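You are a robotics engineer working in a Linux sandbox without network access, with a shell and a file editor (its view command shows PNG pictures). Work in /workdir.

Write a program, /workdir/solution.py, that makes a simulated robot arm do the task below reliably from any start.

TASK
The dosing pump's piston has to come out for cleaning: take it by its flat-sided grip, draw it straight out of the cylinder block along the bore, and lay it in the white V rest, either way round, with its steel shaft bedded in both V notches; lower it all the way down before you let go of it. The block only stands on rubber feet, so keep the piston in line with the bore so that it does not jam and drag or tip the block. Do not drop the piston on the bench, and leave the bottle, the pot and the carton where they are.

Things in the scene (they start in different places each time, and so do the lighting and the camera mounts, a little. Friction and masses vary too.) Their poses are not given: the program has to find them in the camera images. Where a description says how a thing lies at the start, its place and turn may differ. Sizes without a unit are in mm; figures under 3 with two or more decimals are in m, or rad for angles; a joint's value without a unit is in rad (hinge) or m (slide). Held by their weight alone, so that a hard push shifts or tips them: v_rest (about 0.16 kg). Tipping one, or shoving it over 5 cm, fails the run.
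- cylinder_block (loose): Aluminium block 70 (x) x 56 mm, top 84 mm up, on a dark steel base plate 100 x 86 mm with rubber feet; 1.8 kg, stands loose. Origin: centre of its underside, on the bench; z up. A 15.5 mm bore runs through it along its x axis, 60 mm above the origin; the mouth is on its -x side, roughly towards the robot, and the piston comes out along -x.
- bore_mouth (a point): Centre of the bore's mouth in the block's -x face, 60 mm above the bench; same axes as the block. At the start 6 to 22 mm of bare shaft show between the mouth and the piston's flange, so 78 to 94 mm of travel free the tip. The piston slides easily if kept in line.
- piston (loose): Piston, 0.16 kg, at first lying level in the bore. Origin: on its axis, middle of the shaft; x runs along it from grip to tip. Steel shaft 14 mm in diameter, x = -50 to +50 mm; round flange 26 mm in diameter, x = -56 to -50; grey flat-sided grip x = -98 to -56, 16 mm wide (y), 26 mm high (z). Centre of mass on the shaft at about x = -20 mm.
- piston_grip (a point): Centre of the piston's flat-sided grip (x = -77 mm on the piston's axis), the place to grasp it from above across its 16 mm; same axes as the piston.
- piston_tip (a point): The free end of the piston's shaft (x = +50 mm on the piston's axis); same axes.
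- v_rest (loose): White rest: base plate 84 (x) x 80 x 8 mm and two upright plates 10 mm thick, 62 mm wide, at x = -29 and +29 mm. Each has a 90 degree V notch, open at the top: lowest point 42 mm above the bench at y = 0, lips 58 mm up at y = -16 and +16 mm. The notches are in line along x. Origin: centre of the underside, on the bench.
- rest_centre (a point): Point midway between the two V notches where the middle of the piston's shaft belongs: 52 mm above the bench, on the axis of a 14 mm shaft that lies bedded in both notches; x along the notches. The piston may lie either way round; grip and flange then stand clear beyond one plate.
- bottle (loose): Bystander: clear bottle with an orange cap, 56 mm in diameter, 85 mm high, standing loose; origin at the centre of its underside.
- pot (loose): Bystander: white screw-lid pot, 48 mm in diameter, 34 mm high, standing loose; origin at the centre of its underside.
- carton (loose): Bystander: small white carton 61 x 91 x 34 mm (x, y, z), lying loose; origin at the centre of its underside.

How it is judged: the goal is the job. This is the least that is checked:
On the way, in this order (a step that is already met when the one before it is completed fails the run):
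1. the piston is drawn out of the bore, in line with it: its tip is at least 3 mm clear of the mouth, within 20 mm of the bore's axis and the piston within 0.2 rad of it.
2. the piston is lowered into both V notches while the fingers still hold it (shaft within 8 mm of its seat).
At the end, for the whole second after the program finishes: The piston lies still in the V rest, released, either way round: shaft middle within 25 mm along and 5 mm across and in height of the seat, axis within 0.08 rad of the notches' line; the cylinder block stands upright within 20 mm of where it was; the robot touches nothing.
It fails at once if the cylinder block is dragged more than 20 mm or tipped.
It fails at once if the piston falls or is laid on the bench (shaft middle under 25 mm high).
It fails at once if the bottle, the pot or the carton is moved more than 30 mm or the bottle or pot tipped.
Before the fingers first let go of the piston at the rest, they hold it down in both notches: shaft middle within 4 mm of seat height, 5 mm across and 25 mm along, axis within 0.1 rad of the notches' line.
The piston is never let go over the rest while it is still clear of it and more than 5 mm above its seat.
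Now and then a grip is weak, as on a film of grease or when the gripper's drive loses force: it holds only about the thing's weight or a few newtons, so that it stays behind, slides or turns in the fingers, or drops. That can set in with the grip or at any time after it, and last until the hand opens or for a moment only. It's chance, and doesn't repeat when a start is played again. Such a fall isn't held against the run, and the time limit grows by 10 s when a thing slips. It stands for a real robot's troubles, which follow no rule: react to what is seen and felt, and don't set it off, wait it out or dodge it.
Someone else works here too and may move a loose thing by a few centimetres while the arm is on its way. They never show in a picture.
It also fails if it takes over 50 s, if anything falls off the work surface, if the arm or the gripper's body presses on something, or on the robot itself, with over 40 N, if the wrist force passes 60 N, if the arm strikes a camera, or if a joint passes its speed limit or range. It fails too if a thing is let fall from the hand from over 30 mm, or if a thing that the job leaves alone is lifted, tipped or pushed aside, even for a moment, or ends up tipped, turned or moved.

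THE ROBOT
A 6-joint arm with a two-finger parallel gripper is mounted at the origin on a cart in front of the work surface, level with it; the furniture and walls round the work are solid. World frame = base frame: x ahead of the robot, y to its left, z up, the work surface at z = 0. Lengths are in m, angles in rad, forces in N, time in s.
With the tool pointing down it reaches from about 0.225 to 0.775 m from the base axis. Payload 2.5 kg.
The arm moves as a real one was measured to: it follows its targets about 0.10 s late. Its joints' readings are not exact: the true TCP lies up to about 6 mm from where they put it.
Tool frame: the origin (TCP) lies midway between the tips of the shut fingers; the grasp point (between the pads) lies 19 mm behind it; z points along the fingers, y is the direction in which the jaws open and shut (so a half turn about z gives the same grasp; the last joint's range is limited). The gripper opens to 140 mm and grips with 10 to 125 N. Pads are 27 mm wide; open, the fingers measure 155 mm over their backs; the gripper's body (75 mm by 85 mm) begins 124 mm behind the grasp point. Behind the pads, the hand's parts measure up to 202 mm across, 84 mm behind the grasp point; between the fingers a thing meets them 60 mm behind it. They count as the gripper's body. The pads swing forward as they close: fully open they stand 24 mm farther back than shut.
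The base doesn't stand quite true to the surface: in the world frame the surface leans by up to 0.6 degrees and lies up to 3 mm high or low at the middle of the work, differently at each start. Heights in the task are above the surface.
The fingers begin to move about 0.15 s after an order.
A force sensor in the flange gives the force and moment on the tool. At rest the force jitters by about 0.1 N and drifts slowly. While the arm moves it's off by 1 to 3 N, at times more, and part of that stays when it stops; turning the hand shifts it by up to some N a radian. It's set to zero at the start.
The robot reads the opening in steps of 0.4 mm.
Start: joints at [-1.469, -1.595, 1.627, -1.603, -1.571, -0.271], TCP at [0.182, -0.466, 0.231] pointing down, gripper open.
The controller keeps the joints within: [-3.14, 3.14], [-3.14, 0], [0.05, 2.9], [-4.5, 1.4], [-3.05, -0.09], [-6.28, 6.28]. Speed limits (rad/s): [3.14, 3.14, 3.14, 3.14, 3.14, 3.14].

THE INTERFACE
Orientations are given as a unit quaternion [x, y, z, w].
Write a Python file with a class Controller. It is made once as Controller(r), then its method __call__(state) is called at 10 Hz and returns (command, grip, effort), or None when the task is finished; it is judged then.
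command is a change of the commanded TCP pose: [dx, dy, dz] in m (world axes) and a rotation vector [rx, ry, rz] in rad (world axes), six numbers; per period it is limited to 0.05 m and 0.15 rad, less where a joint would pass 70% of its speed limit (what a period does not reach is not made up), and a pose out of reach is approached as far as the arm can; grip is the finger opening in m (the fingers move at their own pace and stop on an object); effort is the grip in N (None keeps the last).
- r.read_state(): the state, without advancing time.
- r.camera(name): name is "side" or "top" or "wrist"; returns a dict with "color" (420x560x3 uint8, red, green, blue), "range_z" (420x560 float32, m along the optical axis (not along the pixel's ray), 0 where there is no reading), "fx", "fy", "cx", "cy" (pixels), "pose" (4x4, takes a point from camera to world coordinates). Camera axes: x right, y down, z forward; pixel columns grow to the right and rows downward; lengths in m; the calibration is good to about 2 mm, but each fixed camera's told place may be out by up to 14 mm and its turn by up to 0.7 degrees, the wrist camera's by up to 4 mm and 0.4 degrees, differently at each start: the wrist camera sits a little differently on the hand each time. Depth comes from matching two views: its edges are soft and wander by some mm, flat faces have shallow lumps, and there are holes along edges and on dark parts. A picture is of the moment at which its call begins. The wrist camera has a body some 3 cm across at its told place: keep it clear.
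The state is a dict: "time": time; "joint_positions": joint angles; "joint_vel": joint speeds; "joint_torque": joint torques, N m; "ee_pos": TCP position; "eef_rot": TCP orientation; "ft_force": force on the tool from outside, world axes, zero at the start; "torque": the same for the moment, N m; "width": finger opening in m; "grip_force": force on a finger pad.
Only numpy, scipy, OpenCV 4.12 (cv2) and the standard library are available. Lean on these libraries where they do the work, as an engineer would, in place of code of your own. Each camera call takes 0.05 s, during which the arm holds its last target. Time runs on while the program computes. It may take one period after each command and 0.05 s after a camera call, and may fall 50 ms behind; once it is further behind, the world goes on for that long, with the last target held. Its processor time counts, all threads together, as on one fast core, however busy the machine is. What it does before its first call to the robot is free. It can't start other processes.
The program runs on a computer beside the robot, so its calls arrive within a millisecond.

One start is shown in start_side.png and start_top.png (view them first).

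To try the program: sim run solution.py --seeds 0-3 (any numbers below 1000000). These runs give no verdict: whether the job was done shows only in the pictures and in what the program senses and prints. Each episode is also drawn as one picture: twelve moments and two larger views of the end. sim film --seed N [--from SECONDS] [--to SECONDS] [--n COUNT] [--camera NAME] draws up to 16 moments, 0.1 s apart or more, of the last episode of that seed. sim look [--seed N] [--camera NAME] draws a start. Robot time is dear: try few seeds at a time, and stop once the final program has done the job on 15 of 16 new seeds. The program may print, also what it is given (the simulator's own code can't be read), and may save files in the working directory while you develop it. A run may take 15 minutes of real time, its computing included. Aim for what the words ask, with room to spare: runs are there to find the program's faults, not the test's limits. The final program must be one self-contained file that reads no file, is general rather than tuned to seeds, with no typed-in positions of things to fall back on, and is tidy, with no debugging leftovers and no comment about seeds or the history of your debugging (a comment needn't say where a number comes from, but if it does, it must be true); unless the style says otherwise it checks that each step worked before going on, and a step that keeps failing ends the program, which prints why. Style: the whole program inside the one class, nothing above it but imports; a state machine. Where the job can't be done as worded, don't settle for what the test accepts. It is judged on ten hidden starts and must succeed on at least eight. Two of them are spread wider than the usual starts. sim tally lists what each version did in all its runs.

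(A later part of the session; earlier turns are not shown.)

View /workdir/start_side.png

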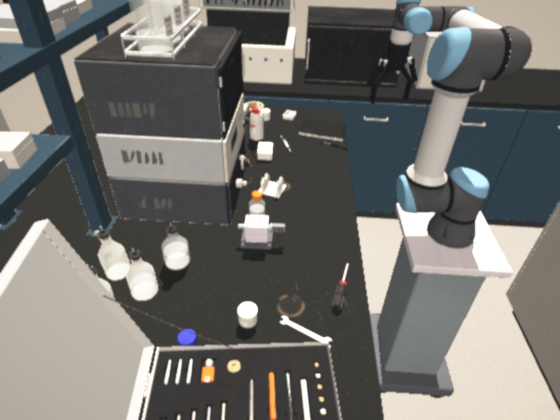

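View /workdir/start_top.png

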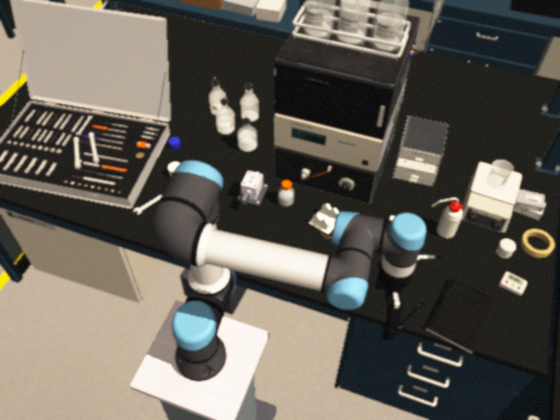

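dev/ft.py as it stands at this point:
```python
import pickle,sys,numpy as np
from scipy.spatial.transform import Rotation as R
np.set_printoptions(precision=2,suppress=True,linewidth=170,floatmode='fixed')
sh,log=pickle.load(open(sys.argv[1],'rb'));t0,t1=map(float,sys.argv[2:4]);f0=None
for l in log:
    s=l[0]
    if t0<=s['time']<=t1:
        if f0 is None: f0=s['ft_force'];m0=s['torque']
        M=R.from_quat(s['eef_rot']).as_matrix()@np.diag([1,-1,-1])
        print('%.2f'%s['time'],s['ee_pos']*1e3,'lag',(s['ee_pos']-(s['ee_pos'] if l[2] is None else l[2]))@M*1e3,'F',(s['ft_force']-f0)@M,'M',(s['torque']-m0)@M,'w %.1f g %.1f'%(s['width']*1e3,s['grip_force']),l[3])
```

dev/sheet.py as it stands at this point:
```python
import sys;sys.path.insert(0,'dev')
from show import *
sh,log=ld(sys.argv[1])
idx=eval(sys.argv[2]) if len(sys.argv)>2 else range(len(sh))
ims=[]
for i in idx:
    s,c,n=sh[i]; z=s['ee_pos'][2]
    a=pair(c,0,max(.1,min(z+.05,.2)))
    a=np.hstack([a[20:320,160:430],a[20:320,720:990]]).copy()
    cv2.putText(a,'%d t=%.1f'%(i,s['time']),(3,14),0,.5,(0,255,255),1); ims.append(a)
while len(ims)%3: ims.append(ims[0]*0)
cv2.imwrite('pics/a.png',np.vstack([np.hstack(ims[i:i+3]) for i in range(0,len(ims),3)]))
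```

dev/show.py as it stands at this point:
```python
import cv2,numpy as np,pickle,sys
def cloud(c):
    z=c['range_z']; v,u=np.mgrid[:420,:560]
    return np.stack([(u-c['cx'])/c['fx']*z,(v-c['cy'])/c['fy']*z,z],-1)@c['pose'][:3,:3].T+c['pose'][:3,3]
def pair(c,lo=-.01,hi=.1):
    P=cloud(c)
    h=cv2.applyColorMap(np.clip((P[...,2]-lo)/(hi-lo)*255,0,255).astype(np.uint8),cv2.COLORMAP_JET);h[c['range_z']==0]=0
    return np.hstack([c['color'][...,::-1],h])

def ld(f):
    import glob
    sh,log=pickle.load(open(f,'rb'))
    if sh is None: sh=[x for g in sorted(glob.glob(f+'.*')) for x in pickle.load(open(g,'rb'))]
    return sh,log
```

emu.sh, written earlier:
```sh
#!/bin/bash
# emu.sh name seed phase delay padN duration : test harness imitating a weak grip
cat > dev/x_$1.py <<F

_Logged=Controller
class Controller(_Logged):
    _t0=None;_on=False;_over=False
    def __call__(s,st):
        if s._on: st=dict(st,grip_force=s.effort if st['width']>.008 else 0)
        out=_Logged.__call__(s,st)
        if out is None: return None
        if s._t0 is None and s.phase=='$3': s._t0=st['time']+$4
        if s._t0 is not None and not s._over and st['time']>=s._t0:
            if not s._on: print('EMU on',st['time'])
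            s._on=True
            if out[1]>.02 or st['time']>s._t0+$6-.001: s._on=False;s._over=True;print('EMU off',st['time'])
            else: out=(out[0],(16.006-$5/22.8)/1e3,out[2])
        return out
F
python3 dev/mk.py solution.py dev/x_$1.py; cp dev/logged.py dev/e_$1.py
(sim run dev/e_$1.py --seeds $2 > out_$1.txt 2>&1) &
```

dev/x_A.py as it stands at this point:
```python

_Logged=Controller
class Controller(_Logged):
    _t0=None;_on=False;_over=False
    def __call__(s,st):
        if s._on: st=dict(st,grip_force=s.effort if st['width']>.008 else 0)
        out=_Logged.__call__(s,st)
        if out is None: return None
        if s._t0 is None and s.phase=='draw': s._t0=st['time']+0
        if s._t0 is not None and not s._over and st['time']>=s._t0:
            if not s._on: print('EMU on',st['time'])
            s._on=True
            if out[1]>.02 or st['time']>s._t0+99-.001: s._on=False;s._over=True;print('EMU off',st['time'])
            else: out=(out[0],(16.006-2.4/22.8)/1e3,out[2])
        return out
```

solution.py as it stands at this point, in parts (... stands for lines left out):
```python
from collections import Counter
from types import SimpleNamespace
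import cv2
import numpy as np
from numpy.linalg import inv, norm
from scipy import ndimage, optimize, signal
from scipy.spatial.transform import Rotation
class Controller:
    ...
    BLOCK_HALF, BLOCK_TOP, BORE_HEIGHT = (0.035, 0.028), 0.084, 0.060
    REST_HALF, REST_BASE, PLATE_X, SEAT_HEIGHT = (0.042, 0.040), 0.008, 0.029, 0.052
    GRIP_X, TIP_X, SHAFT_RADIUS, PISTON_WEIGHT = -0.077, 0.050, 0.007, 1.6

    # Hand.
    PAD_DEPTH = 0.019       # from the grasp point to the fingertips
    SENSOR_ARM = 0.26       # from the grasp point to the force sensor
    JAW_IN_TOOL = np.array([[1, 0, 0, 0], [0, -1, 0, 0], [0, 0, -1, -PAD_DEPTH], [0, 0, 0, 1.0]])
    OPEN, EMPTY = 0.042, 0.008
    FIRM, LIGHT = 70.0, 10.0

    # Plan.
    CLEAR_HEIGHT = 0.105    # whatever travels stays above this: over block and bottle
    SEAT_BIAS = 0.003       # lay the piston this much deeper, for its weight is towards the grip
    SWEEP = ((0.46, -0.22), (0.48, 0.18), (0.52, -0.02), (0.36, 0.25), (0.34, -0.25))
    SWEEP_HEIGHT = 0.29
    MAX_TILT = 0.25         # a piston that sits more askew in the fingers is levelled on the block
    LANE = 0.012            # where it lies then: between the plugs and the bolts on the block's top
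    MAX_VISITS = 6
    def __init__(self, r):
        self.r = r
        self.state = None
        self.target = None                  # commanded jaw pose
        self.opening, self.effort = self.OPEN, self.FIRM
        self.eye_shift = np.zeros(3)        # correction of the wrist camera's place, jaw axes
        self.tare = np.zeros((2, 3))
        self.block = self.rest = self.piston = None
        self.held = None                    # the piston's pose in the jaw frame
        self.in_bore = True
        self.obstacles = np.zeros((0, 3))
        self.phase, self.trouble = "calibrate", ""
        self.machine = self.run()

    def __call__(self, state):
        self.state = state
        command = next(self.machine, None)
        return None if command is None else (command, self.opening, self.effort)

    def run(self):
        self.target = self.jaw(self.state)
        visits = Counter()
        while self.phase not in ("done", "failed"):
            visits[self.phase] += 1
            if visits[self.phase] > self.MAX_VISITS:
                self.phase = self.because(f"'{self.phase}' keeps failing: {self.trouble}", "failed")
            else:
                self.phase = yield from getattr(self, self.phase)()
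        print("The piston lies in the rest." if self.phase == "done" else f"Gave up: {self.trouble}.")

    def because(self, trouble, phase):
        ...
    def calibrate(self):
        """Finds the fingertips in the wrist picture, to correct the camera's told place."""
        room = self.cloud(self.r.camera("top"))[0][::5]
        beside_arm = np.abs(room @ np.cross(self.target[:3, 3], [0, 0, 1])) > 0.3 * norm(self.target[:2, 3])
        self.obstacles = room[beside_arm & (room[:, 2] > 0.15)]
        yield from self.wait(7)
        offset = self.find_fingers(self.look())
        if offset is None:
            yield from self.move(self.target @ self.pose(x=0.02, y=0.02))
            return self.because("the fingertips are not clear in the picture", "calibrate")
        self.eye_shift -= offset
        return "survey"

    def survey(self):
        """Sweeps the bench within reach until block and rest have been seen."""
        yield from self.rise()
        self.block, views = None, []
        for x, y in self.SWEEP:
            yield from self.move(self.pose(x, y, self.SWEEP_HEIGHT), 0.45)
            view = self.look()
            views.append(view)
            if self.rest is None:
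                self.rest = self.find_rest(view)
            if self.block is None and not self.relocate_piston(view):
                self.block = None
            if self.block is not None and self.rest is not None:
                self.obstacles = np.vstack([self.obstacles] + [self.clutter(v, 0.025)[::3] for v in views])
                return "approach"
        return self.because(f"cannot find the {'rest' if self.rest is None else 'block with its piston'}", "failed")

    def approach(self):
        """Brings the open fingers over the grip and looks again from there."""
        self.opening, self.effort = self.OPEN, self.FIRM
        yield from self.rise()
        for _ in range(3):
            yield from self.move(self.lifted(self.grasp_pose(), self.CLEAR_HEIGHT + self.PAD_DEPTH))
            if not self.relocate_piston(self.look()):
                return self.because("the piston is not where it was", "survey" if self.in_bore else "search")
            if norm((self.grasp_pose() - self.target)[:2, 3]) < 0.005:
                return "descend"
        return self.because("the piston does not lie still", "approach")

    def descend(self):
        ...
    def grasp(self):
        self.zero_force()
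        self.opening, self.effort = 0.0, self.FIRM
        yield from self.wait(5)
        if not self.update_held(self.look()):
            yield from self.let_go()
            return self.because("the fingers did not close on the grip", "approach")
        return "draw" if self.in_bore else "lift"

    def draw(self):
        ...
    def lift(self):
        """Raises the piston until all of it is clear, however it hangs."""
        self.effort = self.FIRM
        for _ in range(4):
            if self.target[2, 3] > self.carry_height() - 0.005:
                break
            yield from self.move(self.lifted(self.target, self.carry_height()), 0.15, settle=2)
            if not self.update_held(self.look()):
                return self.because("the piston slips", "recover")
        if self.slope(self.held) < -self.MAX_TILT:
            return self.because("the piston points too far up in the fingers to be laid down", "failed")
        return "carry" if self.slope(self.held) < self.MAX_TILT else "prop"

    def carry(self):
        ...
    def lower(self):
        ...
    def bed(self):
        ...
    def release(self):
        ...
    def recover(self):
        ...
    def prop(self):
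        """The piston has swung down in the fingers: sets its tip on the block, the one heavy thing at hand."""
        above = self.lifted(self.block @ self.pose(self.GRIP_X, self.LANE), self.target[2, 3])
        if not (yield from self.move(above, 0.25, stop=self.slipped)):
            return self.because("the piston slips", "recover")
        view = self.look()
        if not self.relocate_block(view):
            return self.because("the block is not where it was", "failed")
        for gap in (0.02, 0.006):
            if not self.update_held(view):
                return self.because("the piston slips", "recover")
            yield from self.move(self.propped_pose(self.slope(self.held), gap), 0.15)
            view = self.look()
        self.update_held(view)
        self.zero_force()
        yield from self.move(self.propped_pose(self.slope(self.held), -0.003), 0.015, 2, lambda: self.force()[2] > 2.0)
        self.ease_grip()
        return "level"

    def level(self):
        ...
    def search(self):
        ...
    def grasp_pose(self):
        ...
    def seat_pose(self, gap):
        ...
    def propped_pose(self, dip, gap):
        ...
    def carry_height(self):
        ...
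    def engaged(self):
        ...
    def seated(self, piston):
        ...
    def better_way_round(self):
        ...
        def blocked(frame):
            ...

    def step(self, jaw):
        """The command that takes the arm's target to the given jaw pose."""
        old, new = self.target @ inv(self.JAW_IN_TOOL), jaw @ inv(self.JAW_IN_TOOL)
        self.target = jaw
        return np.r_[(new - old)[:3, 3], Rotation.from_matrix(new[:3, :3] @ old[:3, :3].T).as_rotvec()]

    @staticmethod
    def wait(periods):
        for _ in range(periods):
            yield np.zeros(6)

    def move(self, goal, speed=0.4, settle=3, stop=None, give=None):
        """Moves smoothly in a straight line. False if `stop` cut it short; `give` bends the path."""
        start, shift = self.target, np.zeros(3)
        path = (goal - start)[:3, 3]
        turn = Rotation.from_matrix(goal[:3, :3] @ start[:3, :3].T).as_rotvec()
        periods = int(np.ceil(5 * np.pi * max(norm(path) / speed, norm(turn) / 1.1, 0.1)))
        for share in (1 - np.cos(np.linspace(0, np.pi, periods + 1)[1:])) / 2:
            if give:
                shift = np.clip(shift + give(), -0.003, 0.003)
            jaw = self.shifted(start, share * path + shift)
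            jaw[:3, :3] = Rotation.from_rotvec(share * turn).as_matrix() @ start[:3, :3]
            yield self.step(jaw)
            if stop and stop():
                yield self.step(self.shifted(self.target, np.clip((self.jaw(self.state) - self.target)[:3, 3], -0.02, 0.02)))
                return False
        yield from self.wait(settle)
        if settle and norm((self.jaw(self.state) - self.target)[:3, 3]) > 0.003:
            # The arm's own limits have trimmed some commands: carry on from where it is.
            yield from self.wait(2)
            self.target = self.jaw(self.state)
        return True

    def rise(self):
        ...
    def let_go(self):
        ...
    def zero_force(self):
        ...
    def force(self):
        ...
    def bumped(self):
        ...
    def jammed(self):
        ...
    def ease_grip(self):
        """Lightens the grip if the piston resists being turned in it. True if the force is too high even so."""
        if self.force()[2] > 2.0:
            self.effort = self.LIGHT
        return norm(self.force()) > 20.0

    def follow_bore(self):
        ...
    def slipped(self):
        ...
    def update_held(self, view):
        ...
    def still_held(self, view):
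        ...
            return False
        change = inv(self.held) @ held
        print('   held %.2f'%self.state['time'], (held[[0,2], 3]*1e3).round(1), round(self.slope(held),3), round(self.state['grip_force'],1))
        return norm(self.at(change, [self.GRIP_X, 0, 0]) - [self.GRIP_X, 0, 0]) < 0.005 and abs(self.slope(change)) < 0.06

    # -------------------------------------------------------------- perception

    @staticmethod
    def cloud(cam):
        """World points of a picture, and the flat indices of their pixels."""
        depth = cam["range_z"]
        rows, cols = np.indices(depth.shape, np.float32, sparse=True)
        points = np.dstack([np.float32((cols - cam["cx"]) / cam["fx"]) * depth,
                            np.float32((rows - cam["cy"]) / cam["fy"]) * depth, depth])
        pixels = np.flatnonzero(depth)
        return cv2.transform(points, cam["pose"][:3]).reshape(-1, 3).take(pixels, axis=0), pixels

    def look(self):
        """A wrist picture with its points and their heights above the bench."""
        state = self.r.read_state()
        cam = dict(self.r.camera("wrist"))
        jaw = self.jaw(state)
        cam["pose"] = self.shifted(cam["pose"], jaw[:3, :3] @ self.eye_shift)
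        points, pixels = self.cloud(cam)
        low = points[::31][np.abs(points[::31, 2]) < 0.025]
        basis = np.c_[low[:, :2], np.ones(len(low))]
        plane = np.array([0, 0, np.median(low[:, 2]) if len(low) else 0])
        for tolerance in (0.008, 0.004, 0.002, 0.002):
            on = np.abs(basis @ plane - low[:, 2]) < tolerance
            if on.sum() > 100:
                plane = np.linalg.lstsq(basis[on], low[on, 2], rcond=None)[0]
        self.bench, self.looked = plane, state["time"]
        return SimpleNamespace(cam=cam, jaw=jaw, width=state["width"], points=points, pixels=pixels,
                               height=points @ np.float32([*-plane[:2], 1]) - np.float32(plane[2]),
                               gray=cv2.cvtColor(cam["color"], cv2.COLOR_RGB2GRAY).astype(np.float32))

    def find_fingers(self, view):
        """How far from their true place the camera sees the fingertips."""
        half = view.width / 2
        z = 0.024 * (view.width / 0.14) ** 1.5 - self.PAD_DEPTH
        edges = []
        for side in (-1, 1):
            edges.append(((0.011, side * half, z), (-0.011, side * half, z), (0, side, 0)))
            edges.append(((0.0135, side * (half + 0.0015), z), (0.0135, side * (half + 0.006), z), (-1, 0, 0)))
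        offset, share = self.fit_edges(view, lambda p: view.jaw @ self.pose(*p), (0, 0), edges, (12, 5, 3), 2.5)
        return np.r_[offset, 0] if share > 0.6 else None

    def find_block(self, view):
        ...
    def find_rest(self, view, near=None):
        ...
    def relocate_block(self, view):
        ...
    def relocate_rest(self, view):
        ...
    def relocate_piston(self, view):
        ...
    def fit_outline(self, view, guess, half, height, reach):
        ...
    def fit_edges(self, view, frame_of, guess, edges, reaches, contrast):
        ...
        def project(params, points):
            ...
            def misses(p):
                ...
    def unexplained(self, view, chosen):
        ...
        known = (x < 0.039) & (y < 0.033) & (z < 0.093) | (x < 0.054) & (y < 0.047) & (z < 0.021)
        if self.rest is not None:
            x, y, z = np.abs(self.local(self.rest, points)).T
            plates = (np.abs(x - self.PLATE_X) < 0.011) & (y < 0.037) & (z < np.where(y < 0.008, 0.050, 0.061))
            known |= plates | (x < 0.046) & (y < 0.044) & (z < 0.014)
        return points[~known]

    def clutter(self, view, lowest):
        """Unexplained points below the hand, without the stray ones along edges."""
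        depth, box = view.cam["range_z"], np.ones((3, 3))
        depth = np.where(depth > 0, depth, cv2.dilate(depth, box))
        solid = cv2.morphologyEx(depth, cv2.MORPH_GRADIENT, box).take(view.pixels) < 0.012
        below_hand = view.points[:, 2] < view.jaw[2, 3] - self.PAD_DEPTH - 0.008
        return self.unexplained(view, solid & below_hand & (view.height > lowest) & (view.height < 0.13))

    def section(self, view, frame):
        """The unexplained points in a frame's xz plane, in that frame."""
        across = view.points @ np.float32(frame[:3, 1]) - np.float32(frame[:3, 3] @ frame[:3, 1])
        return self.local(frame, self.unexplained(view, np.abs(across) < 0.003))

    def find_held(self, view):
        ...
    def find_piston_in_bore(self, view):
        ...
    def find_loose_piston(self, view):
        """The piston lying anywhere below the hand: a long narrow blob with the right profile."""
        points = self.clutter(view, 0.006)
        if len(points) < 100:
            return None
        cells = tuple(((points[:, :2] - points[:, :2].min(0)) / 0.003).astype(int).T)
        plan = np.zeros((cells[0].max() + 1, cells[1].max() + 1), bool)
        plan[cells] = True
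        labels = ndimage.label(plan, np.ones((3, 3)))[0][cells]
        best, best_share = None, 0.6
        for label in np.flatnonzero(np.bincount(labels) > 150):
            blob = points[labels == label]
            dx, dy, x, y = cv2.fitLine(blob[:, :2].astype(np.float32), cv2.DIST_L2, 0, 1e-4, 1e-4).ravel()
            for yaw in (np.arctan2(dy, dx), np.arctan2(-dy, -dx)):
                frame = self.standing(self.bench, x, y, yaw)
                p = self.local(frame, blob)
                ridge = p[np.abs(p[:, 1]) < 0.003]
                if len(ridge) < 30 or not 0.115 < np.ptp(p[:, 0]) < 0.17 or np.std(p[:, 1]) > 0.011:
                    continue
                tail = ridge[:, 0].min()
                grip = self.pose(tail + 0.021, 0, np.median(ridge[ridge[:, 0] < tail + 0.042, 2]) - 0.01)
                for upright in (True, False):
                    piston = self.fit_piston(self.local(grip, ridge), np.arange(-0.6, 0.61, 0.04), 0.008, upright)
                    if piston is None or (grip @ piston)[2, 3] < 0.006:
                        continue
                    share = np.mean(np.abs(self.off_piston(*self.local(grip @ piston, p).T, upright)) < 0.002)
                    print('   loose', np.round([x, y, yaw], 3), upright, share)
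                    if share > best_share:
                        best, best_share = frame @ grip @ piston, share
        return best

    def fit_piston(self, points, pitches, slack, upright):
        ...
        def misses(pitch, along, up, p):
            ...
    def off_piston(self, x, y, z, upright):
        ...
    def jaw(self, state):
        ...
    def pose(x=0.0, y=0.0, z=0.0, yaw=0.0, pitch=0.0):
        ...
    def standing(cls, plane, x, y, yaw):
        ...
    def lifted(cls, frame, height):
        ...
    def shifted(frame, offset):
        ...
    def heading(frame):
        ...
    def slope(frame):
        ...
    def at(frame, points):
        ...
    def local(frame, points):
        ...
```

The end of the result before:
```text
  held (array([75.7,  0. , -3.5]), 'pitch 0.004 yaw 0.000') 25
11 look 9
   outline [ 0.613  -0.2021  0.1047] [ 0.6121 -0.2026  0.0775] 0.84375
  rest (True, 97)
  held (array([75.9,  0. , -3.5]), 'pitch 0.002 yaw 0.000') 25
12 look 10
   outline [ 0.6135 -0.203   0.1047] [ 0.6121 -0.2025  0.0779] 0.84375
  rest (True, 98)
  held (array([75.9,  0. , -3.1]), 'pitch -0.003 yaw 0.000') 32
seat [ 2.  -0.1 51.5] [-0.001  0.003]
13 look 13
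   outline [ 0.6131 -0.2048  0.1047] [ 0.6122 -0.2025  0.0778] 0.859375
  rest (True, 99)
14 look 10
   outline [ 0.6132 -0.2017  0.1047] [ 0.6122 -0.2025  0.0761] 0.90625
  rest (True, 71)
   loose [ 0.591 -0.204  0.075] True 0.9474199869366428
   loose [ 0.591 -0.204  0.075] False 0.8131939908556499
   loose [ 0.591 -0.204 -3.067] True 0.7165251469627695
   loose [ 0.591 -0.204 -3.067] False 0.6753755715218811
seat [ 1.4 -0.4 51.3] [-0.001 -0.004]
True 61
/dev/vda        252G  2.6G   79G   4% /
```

```bash
cd /workdir; python3 - <<'E'
s=open('solution.py').read()
def rep(a,b):
    global s
    assert s.count(a)==1,a
    s=s.replace(a,b)
def between(a,b,new):
    global s
    i=s.index(a); j=s.index(b,i); s=s[:i]+new+s[j:]
between("    def clutter(self","    def section(",'''    def below_hand(self, view):
        """Marks the trustworthy points that lie lower than the fingertips."""
        return self.solid(view.cam).take(view.pixels) & (view.points[:, 2] < view.jaw[2, 3] - self.PAD_DEPTH - 0.008)

''')
rep("points = self.clutter(view, 0.006)","points = self.unexplained(view, self.below_hand(view) & (view.height < 0.11))")
rep("""    def look(self):""",'''    @staticmethod
    def solid(cam):
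        """Mask of the pixels whose depth is not smeared across an edge."""
        depth, box = cam["range_z"], np.ones((3, 3))
        depth = np.where(depth > 0, depth, cv2.dilate(depth, box))
        return cv2.morphologyEx(depth, cv2.MORPH_GRADIENT, box) < 0.035 * depth

    def look(self):''')
between("        room = self.cloud(","        yield from self.wait(7)","")
rep("""                self.obstacles = np.vstack([self.obstacles] + [self.clutter(v, 0.025)[::3] for v in views])
""","""                self.note_obstacles(views)
""")
rep("""    def find_fingers(""",'''    def note_furniture(self):
        """Keeps the tall things in the overview picture, leaving out the arm itself."""
        cam = self.r.camera("top")
        points, pixels = self.cloud(cam)
        points = points[self.solid(cam).take(pixels) & (points[:, 2] > 0.2)][::3]
        arm = self.pose(yaw=np.arctan2(self.target[1, 3], self.target[0, 3]))
        self.obstacles = points[np.abs(self.local(arm, points)[:, 1]) > 0.35]

    def note_obstacles(self, views):
        """Adds what stands on the bench, apart from the rest and the piston."""
        points = np.vstack([view.points[self.below_hand(view) & (view.height > 0.025)][::3] for view in views])
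        x, y, _ = self.local(self.piston, points).T
        on_piston = (x > -0.11) & (x < -0.04) & (np.abs(y) < 0.02)
        on_rest = norm(points[:, :2] - self.rest[:2, 3], axis=1) < 0.06
        self.obstacles = np.vstack([self.obstacles, points[~on_piston & ~on_rest]])

    def find_fingers(''')
rep("""        self.target = self.jaw(self.state)
        visits""","""        self.target = self.jaw(self.state)
        self.note_furniture()
        visits""")
open('solution.py','w').write(s)
E
(source dev/emu.sh A 7 draw 0 1.3 99; source dev/emu.sh B 8 carry 0.8 2.0 0.5;  source dev/emu.sh C 10 carry 0.8 -20 99; wait); for n in A B C; do echo == $n; grep -v -e '   held' -e outline out_$n.txt; done
```

```text
== A
seed 7: ran (16.57 s, 0.07 s of it while the program computed)
  peaks (forces smoothed over 0.04 s; joint_speed as a share of its limit): {'wrist_N': 1.84, 'joint_speed': 0.3}
  printed:
       HELD 8.07 grasp [ 0.6 -0.3] -0.001 70.1
    EMU on 8.0667
       HELD 10.62 draw [-2.7 -6.2] 0.392 70.0
    10.6 s, draw: the piston slips
       HELD 12.07 lift [-23.6 -19.2] 0.401 70.0
    12.5 s, lift: the piston slips
    13.0 s, recover: cannot make out the piston in the fingers
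    13.4 s, recover: cannot make out the piston in the fingers
    13.9 s, recover: cannot make out the piston in the fingers
    14.3 s, recover: cannot make out the piston in the fingers
    14.8 s, recover: cannot make out the piston in the fingers
    15.2 s, recover: cannot make out the piston in the fingers
    15.2 s, recover: 'recover' keeps failing: cannot make out the piston in the fingers
    Gave up: 'recover' keeps failing: cannot make out the piston in the fingers.
    saved /workdir/data/r24328_1893.pkl
seed 7 drawn, picture: /workdir/pics/film_14_7.png
1 run
== B
seed 8: ran (35.98 s, 0.12 s of it while the program computed)
  peaks (forces smoothed over 0.04 s; joint_speed as a share of its limit): {'wrist_N': 18.06, 'joint_speed': 0.3}; upsets: ['v_rest was moved 16 mm at 28.2 s']
  printed:
       HELD 8.45 grasp [ 0.  -0.3] -0.001 70.0
       HELD 11.60 draw [ 0.1 -0.2] 0.005 69.6
       HELD 12.55 lift [ 0.1 -0.3] 0.004 69.6
       blocked 0 0
    EMU on 13.4
    EMU off 13.85
    14.1 s, carry: the piston slips
       HELD 14.50 recover [-6.5 -6.9] 1.209 68.7
       HELD 15.95 lift [-6.5 -7. ] 1.208 68.4
       HELD 18.25 prop [-6.3 -7.2] 1.21 68.4
       HELD 18.90 prop [-6.2 -7. ] 1.214 68.4
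       HELD 19.45 prop [-6.3 -6.6] 1.211 68.4
       HELD 20.90 level [-4.8 -7.1] 1.12 69.8
       HELD 21.45 level [-1.9 -6.3] 0.918 70.7
       HELD 22.10 level [ 0.8 -8.2] 0.643 23.4
       HELD 22.55 level [ 2.6 -7.2] 0.471 23.3
       HELD 23.20 level [ 4.8 -6. ] 0.248 23.2
       HELD 23.85 level [ 6.3 -4.5] 0.047 23.2
       HELD 24.40 level [ 6.8 -4.2] 0.013 23.2
    lying [0.0034 0.012  0.0903] 0.01258112437043412
       HELD 25.65 grasp [-0.7 -1. ] 0.001 57.5
       HELD 26.30 lift [-0.8 -2.3] 0.053 74.6
       blocked 0 0
       HELD 29.45 carry [-0.5 -2.3] 0.053 74.6
       blocked 0 0
       HELD 30.50 lower [-0.7 -2.3] 0.053 74.7
       HELD 31.40 lower [-0.5 -2.4] 0.053 74.7
       HELD 33.15 bed [-0.7 -2.3] 0.049 75.2
    seat [ 2.8  0.1 51.5] [-0.001  0.005]
       loose [ 0.429 -0.274 -0.238] True 0.9750867234310943
       loose [ 0.429 -0.274 -0.238] False 0.8366445916114791
       loose [ 0.429 -0.274  2.904] True 0.7177546515294859
       loose [ 0.429 -0.274  2.904] False 0.6881110059918006
    seat [ 3.1  0.4 51.3] [ 0.004 -0.002]
    The piston lies in the rest.
    saved /workdir/data/r24415_1897.pkl
seed 8 drawn, picture: /workdir/pics/film_15_8.png
1 run
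== C
seed 10: ran (17.57 s, 0.07 s of it while the program computed)
  peaks (forces smoothed over 0.04 s; joint_speed as a share of its limit): {'wrist_N': 4.52, 'joint_speed': 0.3}
  printed:
       HELD 8.07 grasp [ 0.  -0.2] -0.0 70.2
       HELD 10.97 draw [ 0.2 -0.2] 0.006 69.8
       HELD 12.02 lift [ 0.1 -0.2] 0.006 69.8
       blocked 0 0
    EMU on 12.8667
    13.6 s, carry: the piston slips
    14.0 s, recover: cannot make out the piston in the fingers
    14.4 s, recover: cannot make out the piston in the fingers
    14.9 s, recover: cannot make out the piston in the fingers
    15.3 s, recover: cannot make out the piston in the fingers
    15.8 s, recover: cannot make out the piston in the fingers
    16.2 s, recover: cannot make out the piston in the fingers
    16.2 s, recover: 'recover' keeps failing: cannot make out the piston in the fingers
    Gave up: 'recover' keeps failing: cannot make out the piston in the fingers.
    saved /workdir/data/r24331_1903.pkl
seed 10 drawn, picture: /workdir/pics/film_16_10.png
1 run
```

```bash
cd /workdir; python3 dev/ft.py data/r24415_1897.pkl 19.4 26.5; python3 dev/sheet.py data/r24328_1893.pkl 'range(10,19)'; cp pics/a.png pics/b.png;  python3 -c "
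import sys;sys.path.insert(0,'dev')
from show import *
sh,l=ld('data/r24415_1897.pkl');print([(i,round(s[0]['time'],1)) for i,s in enumerate(sh)])"
```

View /workdir/pics/b.png

```text
19.45 [537.55 158.08 195.39] lag [-0.09 -0.00  0.08] F [0.00 0.00 0.00] M [0.00 0.00 0.00] w 13.6 g 68.4 prop
19.60 [537.57 158.09 195.36] lag [-0.05  0.00  0.73] F [-0.06  0.24 -0.16] M [-0.02 -0.00 -0.01] w 13.6 g 68.4 prop
19.70 [537.55 158.09 195.03] lag [-0.03  0.00  1.45] F [-0.10  0.58 -0.04] M [-0.01  0.00 -0.00] w 13.6 g 68.4 prop
19.80 [537.53 158.09 194.34] lag [-0.01  0.01  2.07] F [ 0.09  0.17 -0.18] M [-0.02  0.00  0.02] w 13.6 g 68.4 prop
19.90 [537.49 158.07 193.27] lag [ 0.00 -0.01  2.47] F [-0.30  0.18  0.04] M [-0.02 -0.01  0.00] w 13.6 g 68.4 prop
20.00 [537.42 158.07 191.95] lag [ 0.00 -0.01  2.61] F [-0.24  0.17 -0.33] M [-0.03 -0.01 -0.01] w 13.6 g 68.4 prop
20.10 [537.36 158.07 190.50] lag [-0.00 -0.00  2.49] F [-0.13  0.03 -0.11] M [-0.01  0.00  0.00] w 13.6 g 68.4 prop
20.20 [537.29 158.07 189.07] lag [-0.02 -0.00  2.10] F [-0.20 -0.23 -0.26] M [-0.01 -0.00 -0.00] w 13.6 g 68.4 prop
20.30 [537.28 158.06 187.88] lag [-0.00 -0.00 -0.00] F [-0.56 -0.38  3.37] M [-0.02  0.16 -0.00] w 13.6 g 68.6 prop
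20.40 [537.41 158.08 187.65] lag [2.67 0.01 0.51] F [-0.81 -0.54  4.33] M [-0.02  0.12  0.01] w 13.6 g 68.9 level
20.50 [536.80 158.01 187.76] lag [ 8.69 -0.03  2.53] F [ 0.36 -0.09  2.52] M [-0.02 -0.35  0.01] w 13.6 g 68.7 level
20.60 [533.79 157.74 187.12] lag [13.90 -0.09  4.21] F [ 2.15 -0.16  5.93] M [-0.03 -0.81 -0.02] w 13.6 g 68.9 level
20.70 [527.96 157.37 186.05] lag [14.73 -0.07  4.96] F [ 3.18 -0.07 13.32] M [-0.04 -1.60 -0.02] w 13.6 g 69.7 level
20.80 [520.63 156.91 184.39] lag [ 9.95 -0.04  3.94] F [ 1.79  0.02 12.51] M [-0.02 -1.42 -0.00] w 13.6 g 69.8 level
20.90 [514.77 156.54 182.77] lag [ 6.46 -0.01  3.60] F [ 2.73  0.29 12.74] M [-0.02 -1.55 -0.01] w 13.6 g 69.8 level
21.05 [511.45 156.31 181.73] lag [ 9.39 -0.02  5.99] F [ 1.77  0.25 14.09] M [ 0.03 -1.39  0.00] w 13.6 g 70.1 level
21.15 [508.30 156.10 180.13] lag [13.96 -0.03  8.63] F [ 0.33 -0.00 17.67] M [ 0.06 -0.83  0.02] w 13.6 g 70.6 level
21.25 [502.14 155.71 176.92] lag [14.05  0.00  8.82] F [-1.19 -0.33 18.90] M [ 0.09 -0.28  0.01] w 13.6 g 70.9 level
21.35 [494.90 155.27 172.93] lag [9.20 0.05 6.10] F [-1.26  1.28 15.21] M [ 0.16 -0.44  0.02] w 13.6 g 70.9 level
21.45 [489.37 154.95 169.75] lag [5.14 0.10 4.21] F [ 0.19  0.70 12.26] M [ 0.22 -0.96  0.05] w 13.6 g 70.7 level
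21.60 [486.46 154.76 167.92] lag [6.18 0.10 5.97] F [-0.72  0.35 12.58] M [ 0.25 -0.75  0.06] w 13.6 g 70.7 level
21.70 [483.44 154.44 164.96] lag [ 8.53 -0.01  7.97] F [-0.09 -0.00  0.61] M [-0.02 -0.01  0.00] w 15.1 g 25.0 level
21.80 [479.43 154.17 161.22] lag [ 9.92 -0.01  9.15] F [ 0.26 -0.24  0.77] M [-0.00 -0.02 -0.00] w 15.1 g 24.0 level
21.90 [474.20 153.84 156.50] lag [8.66 0.00 8.00] F [-0.49  0.02  0.65] M [0.00 0.01 0.00] w 15.1 g 23.6 level
22.00 [469.13 153.50 151.94] lag [5.08 0.01 4.71] F [0.47 0.44 0.27] M [0.02 0.01 0.00] w 15.1 g 23.2 level
22.10 [465.91 153.29 149.03] lag [0.65 0.01 4.73] F [ 0.01 -0.10  2.79] M [-0.01 -0.48  0.00] w 15.1 g 23.4 level
22.25 [464.69 153.22 146.96] lag [-3.52  0.02  9.82] F [-0.96  0.08  4.70] M [-0.02 -0.06 -0.01] w 15.1 g 23.5 level
22.35 [466.18 153.34 143.25] lag [-4.97  0.04 13.29] F [-0.67  0.05  4.40] M [-0.02 -0.06 -0.01] w 15.1 g 23.4 level
22.45 [468.73 153.50 136.59] lag [-3.58  0.02  9.63] F [-0.44  0.25  3.81] M [-0.03 -0.12 -0.01] w 15.1 g 23.4 level
22.55 [471.01 153.62 130.40] lag [-2.27 -0.01  5.16] F [-0.88  0.19  2.71] M [-0.02 -0.17  0.01] w 15.1 g 23.3 level
22.70 [472.56 153.73 126.84] lag [-3.51 -0.00  6.23] F [-1.00 -0.08  3.48] M [-0.02 -0.14 -0.00] w 15.1 g 23.3 level
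22.80 [474.10 153.85 124.58] lag [-5.82  0.01 10.29] F [-1.10 -0.63  4.10] M [-0.02 -0.12  0.00] w 15.1 g 23.3 level
22.90 [476.91 154.04 119.93] lag [-6.84  0.01 11.97] F [-0.93 -0.09  3.71] M [-0.02 -0.14 -0.00] w 15.1 g 23.3 level
23.00 [480.49 154.29 113.80] lag [-6.02  0.01 10.50] F [-0.88  0.30  2.88] M [-0.03 -0.16 -0.01] w 15.1 g 23.2 level
23.10 [483.94 154.49 107.84] lag [-3.54 -0.02  6.27] F [-0.92 -0.10  3.38] M [-0.02 -0.19  0.01] w 15.1 g 23.2 level
23.20 [486.34 154.66 103.73] lag [-2.45 -0.02  3.97] F [-0.56  0.15  2.85] M [-0.03 -0.20  0.00] w 15.1 g 23.2 level
23.35 [487.89 154.78 101.36] lag [-4.61 -0.00  6.50] F [-1.10  0.02  2.90] M [-0.02 -0.15  0.01] w 15.1 g 23.2 level
23.45 [489.81 154.92  98.98] lag [-7.76  0.00 10.82] F [-1.10 -0.61  3.42] M [-0.03 -0.14  0.01] w 15.1 g 23.2 level
23.55 [493.53 155.19  94.10] lag [-9.08  0.02 12.66] F [-0.72 -0.68  3.74] M [-0.03 -0.16  0.00] w 15.1 g 23.2 level
23.65 [498.33 155.49  87.63] lag [-7.94  0.00 11.13] F [-0.09  0.12  3.28] M [-0.03 -0.33  0.00] w 15.1 g 23.1 level
23.75 [502.89 155.78  81.31] lag [-4.68 -0.02  6.64] F [ 0.21 -0.25  3.02] M [-0.02 -0.29  0.01] w 15.1 g 23.2 level
23.85 [506.06 155.98  76.86] lag [-1.91 -0.03  3.18] F [-0.81 -0.14  2.45] M [-0.02 -0.26  0.01] w 15.1 g 23.2 level
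24.00 [507.73 156.12  74.67] lag [-0.68 -0.01  1.94] F [-1.15 -0.56  3.65] M [-0.03 -0.20  0.02] w 15.1 g 23.2 level
24.10 [508.20 156.16  73.80] lag [-0.19 -0.00  1.08] F [-0.60 -0.37  3.64] M [-0.03 -0.18 -0.00] w 15.1 g 23.2 level
24.20 [508.54 156.18  73.11] lag [ 0.16 -0.01  0.40] F [-1.03 -0.23  3.52] M [-0.03 -0.18 -0.00] w 15.1 g 23.2 level
24.30 [508.62 156.19  73.00] lag [ 0.24 -0.00  0.28] F [-0.88 -0.21  3.76] M [-0.02 -0.18 -0.00] w 15.1 g 23.2 level
24.40 [508.62 156.19  73.00] lag [0.25 0.00 0.29] F [-0.89 -0.04  3.73] M [-0.03 -0.17  0.00] w 15.1 g 23.2 level
24.55 [508.63 156.19  73.00] lag [ 0.25 -0.01  0.29] F [-1.01 -0.24  3.50] M [-0.04 -0.16  0.00] w 15.1 g 23.2 level
24.65 [508.45 156.19  72.85] lag [0.07 0.01 0.13] F [-0.24 -0.29  0.62] M [-0.02 -0.01 -0.02] w 24.9 g 0.0 level
24.75 [508.38 156.17  72.73] lag [-3.49 -0.01  1.99] F [-0.16 -0.17  0.67] M [-0.02 -0.02  0.01] w 29.1 g 0.0 level
24.85 [509.31 156.26  72.25] lag [-6.05  0.02  3.50] F [-0.79 -0.02  1.10] M [-0.01  0.02  0.01] w 29.1 g 0.0 level
24.95 [512.28 156.45  70.45] lag [-3.05  0.01  1.73] F [-0.28  0.12  0.95] M [-0.00 -0.02 -0.01] w 29.1 g 0.0 level
25.05 [514.74 156.58  68.95] lag [-0.57 -0.02  0.26] F [0.32 0.17 0.73] M [-0.01 -0.07  0.00] w 29.1 g 0.0 level
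25.15 [515.20 156.62  68.64] lag [-0.10 -0.01 -0.04] F [-0.29  0.05  0.64] M [-0.01 -0.03 -0.00] w 29.1 g 0.0 grasp
25.25 [515.28 156.63  68.65] lag [-0.02 -0.01 -0.03] F [-0.13 -0.03  0.82] M [-0.01 -0.02 -0.00] w 29.1 g 0.0 grasp
25.35 [515.29 156.64  68.66] lag [-0.01 -0.01 -0.02] F [-0.45  0.17  0.86] M [-0.02 -0.02  0.01] w 19.3 g 0.0 grasp
25.45 [515.43 156.65  68.84] lag [ 0.12 -0.00  0.17] F [-1.07 -0.15  2.75] M [-0.03  0.02  0.00] w 13.6 g 70.7 grasp
25.55 [515.44 156.63  68.85] lag [ 0.14 -0.02  0.17] F [-0.90 -0.29  2.71] M [-0.03 -0.00 -0.00] w 13.6 g 70.7 grasp
25.65 [515.42 156.64  68.80] lag [ 0.19 -0.02 -5.19] F [ 0.13 -0.09  1.22] M [-0.00 -0.13  0.02] w 14.0 g 57.5 lift
25.80 [515.10 156.62  69.91] lag [  0.03  -0.02 -16.93] F [-0.01 -0.03 -0.88] M [-0.03 -0.00 -0.00] w 14.7 g 36.3 lift
25.90 [514.97 156.61  76.27] lag [ -0.01  -0.02 -23.42] F [ 0.65  0.12 -2.71] M [-0.02  0.07  0.02] w 13.2 g 75.9 lift
26.00 [515.15 156.64  88.11] lag [  0.08  -0.01 -16.89] F [ 0.33  0.11 -0.89] M [-0.02  0.02  0.00] w 13.2 g 74.6 lift
26.10 [515.45 156.65  99.18] lag [ 0.23 -0.01 -5.82] F [ 0.34  0.32 -0.21] M [-0.02  0.02 -0.01] w 13.2 g 74.6 lift
26.20 [515.45 156.66 104.19] lag [ 0.16  0.00 -0.81] F [ 0.18 -0.06 -0.57] M [-0.03  0.02 -0.01] w 13.2 g 74.6 lift
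26.30 [515.27 156.64 104.88] lag [ 0.74  1.80 -0.12] F [ 0.28 -0.05 -1.38] M [-0.04  0.04 -0.02] w 13.2 g 74.6 carry
26.45 [515.02 156.13 104.87] lag [ 2.74  6.67 -0.10] F [ 0.51  0.38 -1.05] M [ 0.02  0.03 -0.01] w 13.2 g 74.6 carry
[(0, 0.0), (1, 0.8), (2, 2.9), (3, 4.7), (4, 5.7), (5, 6.2), (6, 7.4), (7, 8.4), (8, 8.8), (9, 9.2), (10, 9.5), (11, 9.8), (12, 10.2), (13, 10.6), (14, 10.9), (15, 11.2), (16, 11.6), (17, 12.6), (18, 12.9), (19, 13.2), (20, 13.6), (21, 13.9), (22, 14.5), (23, 15.9), (24, 16.3), (25, 16.6), (26, 17.0), (27, 17.4), (28, 17.7), (29, 18.2), (30, 18.9), (31, 19.4), (32, 20.9), (33, 21.4), (34, 22.1), (35, 22.6), (36, 23.2), (37, 23.9), (38, 24.4), (39, 25.6), (40, 26.3), (41, 26.6), (42, 27.0), (43, 27.4), (44, 27.7), (45, 28.1), (46, 28.4), (47, 28.8), (48, 29.1), (49, 29.4), (50, 29.8), (51, 30.1), (52, 30.5), (53, 30.9), (54, 31.4), (55, 33.1), (56, 34.5)]
```

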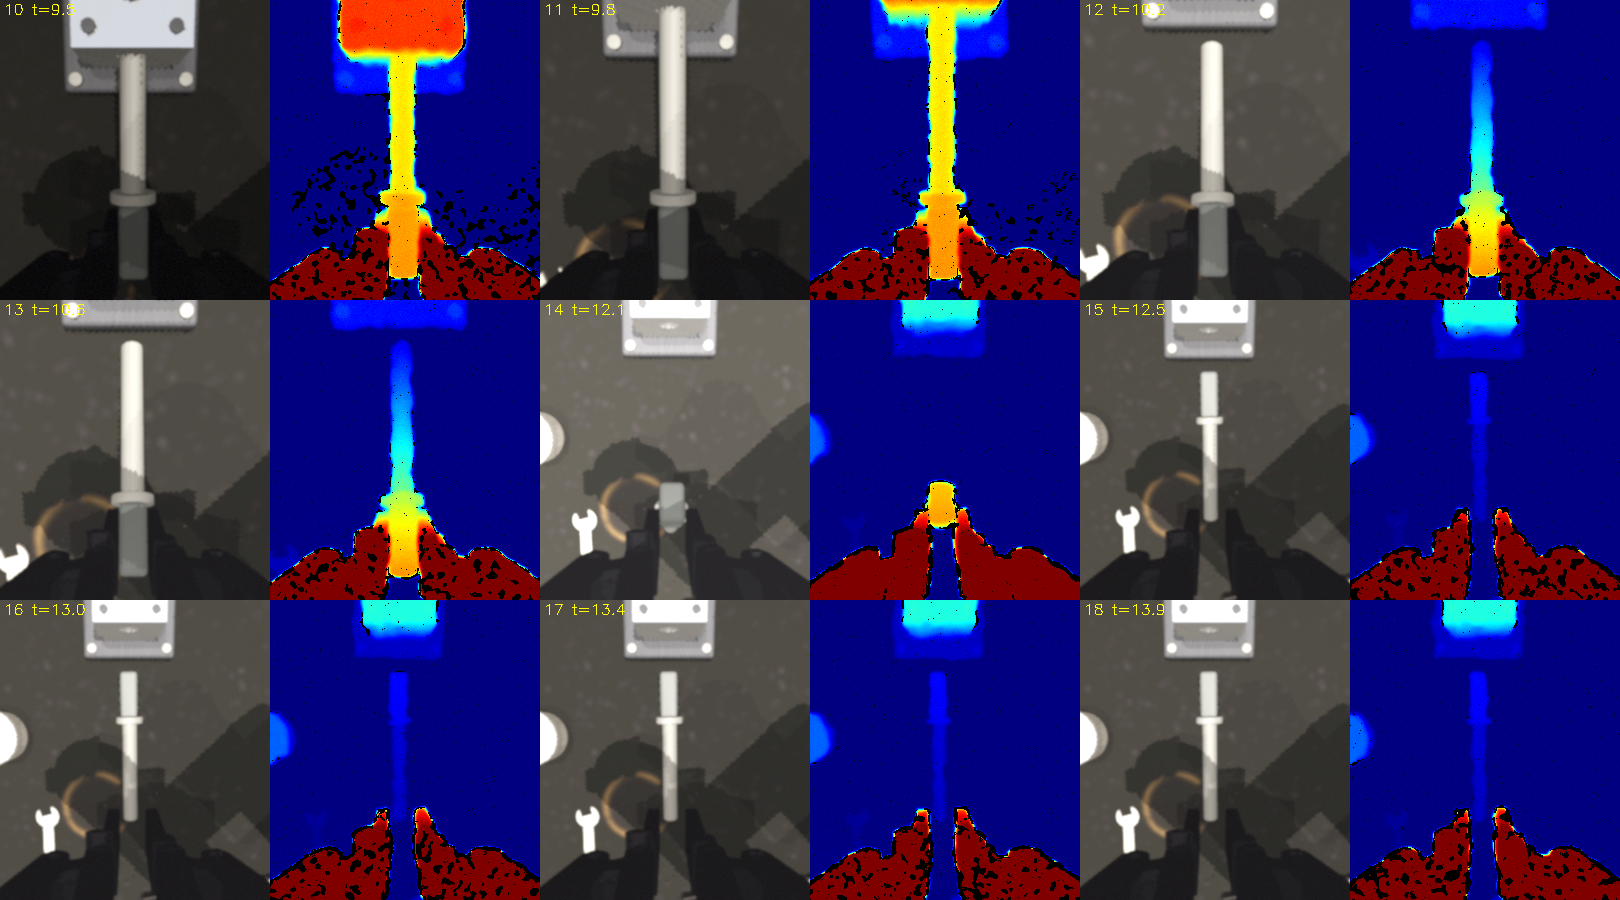

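```bash
cd /workdir; python3 - <<'E'
s=open('solution.py').read()
def rep(a,b):
    global s
    assert s.count(a)==1,a
    s=s.replace(a,b)
rep("""        if self.force()[2] > 2.0:
            self.effort = self.LIGHT
        return norm(self.force()) > 20.0
""","""        if self.force()[2] > 2.0:
            self.opening = (0.016 if self.state["width"] < 0.02 else 0.026) - self.LIGHT_SQUEEZE
        return norm(self.force()) > 20.0
""")
rep("    OPEN, EMPTY = 0.042, 0.008\n    FIRM, LIGHT = 70.0, 10.0\n","""    OPEN, EMPTY = 0.042, 0.008
    EFFORT = 70.0
    LIGHT_SQUEEZE = 0.0007  # the pads pressed in by this much hold the piston but let it be turned
""")
rep("self.opening, self.effort = self.OPEN, self.FIRM\n        self.eye","self.opening = self.OPEN\n        self.eye")
rep("self.opening, self.effort = self.OPEN, self.FIRM","self.opening = self.OPEN")
rep("self.opening, self.effort = 0.0, self.FIRM","self.opening = 0.0")
rep("        self.effort = self.FIRM\n","        self.opening = 0.0\n")
s=s.replace("self.effort","self.EFFORT")
rep("""        self.ease_grip()
        return "level"
""","""        self.ease_grip()
        yield from self.wait(2)
        return "level"
""")
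open('solution.py','w').write(s)
e=open('dev/emu.sh').read()
e=e.replace("if s._on: st=dict(st,grip_force=s.effort if","s._n=getattr(s,'_n',0)+1 if s._on and st['grip_force']<.05 else 0\n        if s._on: st=dict(st,grip_force=70 if").replace("if out[1]>.02 or","if s._n>3 or out[1]>.02 or").replace("(16.006-$5/22.8)/1e3","max(out[1],(16.006-$5/22.8)/1e3)")
open('dev/emu.sh','w').write(e)
E
grep -n "FIRM\|LIGHT\b" solution.py; rm data/r243*; (source dev/emu.sh A 7 draw 0 1.3 99; source dev/emu.sh B 11 draw 0 1.75 99;  source dev/emu.sh C 10 carry 0.8 -20 99; wait); for n in A B C; do echo == $n; grep -v -e '   held' -e outline out_$n.txt; done
```

```text
== A
seed 7: ran (33.31 s, 0.41 s of it while the program computed)
  peaks (forces smoothed over 0.04 s; joint_speed as a share of its limit): {'wrist_N': 5.39, 'joint_speed': 0.35}
  printed:
       HELD 8.10 grasp [ 0.7 -0.3] -0.002 70.1
    EMU on 8.1
       HELD 10.65 draw [-2.4 -6.4] 0.392 70
    10.7 s, draw: the piston slips
       HELD 12.10 lift [-14.3 -19.7] 0.492 70
    EMU off 12.35
    12.7 s, lift: the piston slips
    13.1 s, recover: the piston has dropped
       loose [ 0.56   0.281 -0.446] True 0.7311720698254364
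       loose [ 0.56   0.281 -0.446] False 0.7052369077306733
       loose [0.56  0.281 2.696] True 0.9316708229426434
       loose [0.56  0.281 2.696] False 0.7605985037406484
       loose [ 0.553  0.281 -0.454] True 0.7444514901712111
       loose [ 0.553  0.281 -0.454] False 0.6975269499048827
       loose [0.553 0.281 2.688] True 0.981293595434369
       loose [0.553 0.281 2.688] False 0.8528852251109702
       HELD 20.30 grasp [-0.  -8.4] -0.002 69.6
       HELD 21.65 lift [ 0.1 -8.3] 0.002 69.3
       blocked 0 0
       HELD 26.85 carry [-0.1 -8.3] 0.0 69.2
       blocked 0 0
       HELD 27.89 lower [ 0.  -8.3] 0.001 69.2
       HELD 28.79 lower [ 0.7 -8.4] 0.001 69.2
       HELD 30.44 bed [ 0.  -8.3] -0.003 69.8
    seat [ 2.4 -0.1 51.7] [0.    0.004]
       loose [ 0.444 -0.233 -0.175] True 0.953587786259542
       loose [ 0.444 -0.233 -0.175] False 0.8180152671755725
       loose [ 0.444 -0.233  2.967] True 0.6812213740458015
       loose [ 0.444 -0.233  2.967] False 0.667175572519084
    seat [ 3.1 -0.5 51.4] [ 0.002 -0.006]
    The piston lies in the rest.
    saved /workdir/data/r24571_2034.pkl
seed 7 drawn, picture: /workdir/pics/film_17_7.png
1 run
== B
seed 11: stopped at 50.00 s: out of time (50.0 s, 0.17 s of it while the program computed)
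  peaks (forces smoothed over 0.04 s; joint_speed as a share of its limit): {'wrist_N': 52.73, 'joint_speed': 0.32}
  printed:
       HELD 7.02 grasp [ 1.1 -0.4] -0.001 70.2
    EMU on 7.0167
       HELD 9.57 draw [-0.9 -5. ] 0.403 70
    9.6 s, draw: the piston slips
       HELD 11.12 lift [ -9.9 -16.7] 1.473 70
       HELD 12.37 lift [ -9.8 -16.4] 1.479 70
       HELD 13.52 prop [ -9.9 -18.4] 1.482 70
       HELD 14.57 prop [-10.3 -18.6] 1.488 70
       HELD 15.12 prop [ -9.6 -18.3] 1.492 70
       HELD 16.87 level [ -9.4 -18.6] 1.416 70
       HELD 17.52 level [ -8.5 -19.2] 1.332 70
       HELD 18.17 level [-10.1 -23.4] 1.502 70
       HELD 18.82 level [-10.3 -23.4] 1.5 70
       HELD 19.37 level [-10.3 -23.5] 1.502 70
       HELD 19.92 level [-10.4 -22.6] 1.502 70
    20.6 s, level: the piston will not turn in the fingers
       HELD 20.97 recover [-10.3   0.1] 1.634 70
       HELD 22.52 lift [-9.5 -1.8] 1.534 70
       HELD 23.07 prop [-8.3 -4.6] 1.445 70
       HELD 24.12 prop [-9.2 -6.5] 1.512 70
       HELD 24.67 prop [-9.1 -6.4] 1.508 70
       HELD 26.42 level [-8.7 -6.7] 1.427 70
       HELD 26.97 level [-7.5 -6.4] 1.295 70
       HELD 27.52 level [-10.1 -10.3] 1.558 70
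       HELD 28.07 level [ -9.2 -12.2] 1.506 70
       HELD 28.52 level [ -9.8 -12.9] 1.519 70
       HELD 29.07 level [-10.2 -12.9] 1.514 70
    29.7 s, level: the piston will not turn in the fingers
       HELD 30.12 recover [-8.9  0.2] 1.618 70
       HELD 31.67 lift [-8.9 -0.7] 1.575 70
       HELD 32.22 prop [-7.4 -2.1] 1.501 70
       HELD 33.37 prop [-7.8 -2.3] 1.499 70
       HELD 33.92 prop [-7.7 -2.3] 1.496 70
       HELD 35.57 level [-7.  -2.7] 1.423 70
       HELD 36.12 level [-7.  -3.2] 1.432 70
       HELD 36.67 level [-8.2 -7.3] 1.515 70
       HELD 37.22 level [-8.6 -7.2] 1.509 70
       HELD 37.67 level [-8.  -7.3] 1.515 70
       HELD 38.22 level [-8.2 -7.3] 1.511 70
    38.8 s, level: the piston will not turn in the fingers
       HELD 39.17 recover [-8.2  0. ] 1.56 70
       HELD 40.72 lift [-8.4 -0.2] 1.564 70
       HELD 41.27 prop [-7.6 -0.8] 1.522 70
       HELD 42.42 prop [-8.1 -0.7] 1.515 70
       HELD 42.97 prop [-7.6 -1. ] 1.517 70
       HELD 44.62 level [-7.9 -0.6] 1.522 70
       HELD 45.17 level [-8.2 -0.4] 1.515 70
       HELD 45.72 level [-7.6 -0.4] 1.524 70
       HELD 46.27 level [-7.7 -0.6] 1.528 70
       HELD 46.72 level [-7.6 -0.5] 1.525 70
       HELD 47.27 level [-7.6 -0.5] 1.527 70
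    47.8 s, level: the piston will not turn in the fingers
       HELD 48.22 recover [-7.  0.] 1.547 70
    saved /workdir/data/r24613_2038.pkl
       HELD 49.77 lift [-7.1 -0.2] 1.548 70
seed 11 drawn, picture: /workdir/pics/film_18_11.png
1 run
== C
seed 10: ran (34.12 s, 0.62 s of it while the program computed)
  peaks (forces smoothed over 0.04 s; joint_speed as a share of its limit): {'wrist_N': 4.52, 'joint_speed': 0.34}
  printed:
       HELD 8.16 grasp [ 0.3 -0.2] 0.001 70.2
       HELD 11.06 draw [ 0.2 -0.3] 0.005 69.8
       HELD 12.11 lift [ 0.9 -0.3] 0.006 69.8
       blocked 0 0
    EMU on 12.9583
    EMU off 13.5083
    13.7 s, carry: the piston slips
    14.1 s, recover: the piston has dropped
       loose [0.377 0.294 1.322] True 0.35850773430391264
       loose [0.377 0.294 1.322] False 0.402638762511374
       loose [ 0.377  0.294 -1.82 ] False 0.5391264786169245
       loose [ 0.583 -0.016  0.395] True 0.2222222222222222
       loose [ 0.583 -0.016  0.395] False 0.21914357682619648
       loose [ 0.583 -0.016 -2.747] True 0.23005877413937867
       loose [ 0.527 -0.043  0.661] True 0.6822727272727273
       loose [ 0.527 -0.043  0.661] False 0.6804545454545454
       loose [ 0.527 -0.043 -2.48 ] True 0.5209090909090909
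       loose [ 0.527 -0.043 -2.48 ] False 0.5431818181818182
    20.2 s, approach: the piston is not where it was
       loose [ 0.535 -0.039 -2.593] True 0.2805247225025227
       loose [ 0.535 -0.039 -2.593] False 0.32559704002690887
       loose [ 0.522 -0.048  0.675] True 0.6687147977470558
       loose [ 0.522 -0.048  0.675] False 0.6379928315412187
       loose [ 0.522 -0.048 -2.466] True 0.5478750640040962
       loose [ 0.522 -0.048 -2.466] False 0.565284178187404
    27.3 s, approach: the piston is not where it was
       loose [ 0.534 -0.039 -2.581] True 0.28992628992628994
       loose [ 0.534 -0.039 -2.581] False 0.3436293436293436
    32.7 s, search: cannot find the piston
    Gave up: cannot find the piston.
    saved /workdir/data/r24566_2041.pkl
seed 10 drawn, picture: /workdir/pics/film_19_10.png
1 run
```

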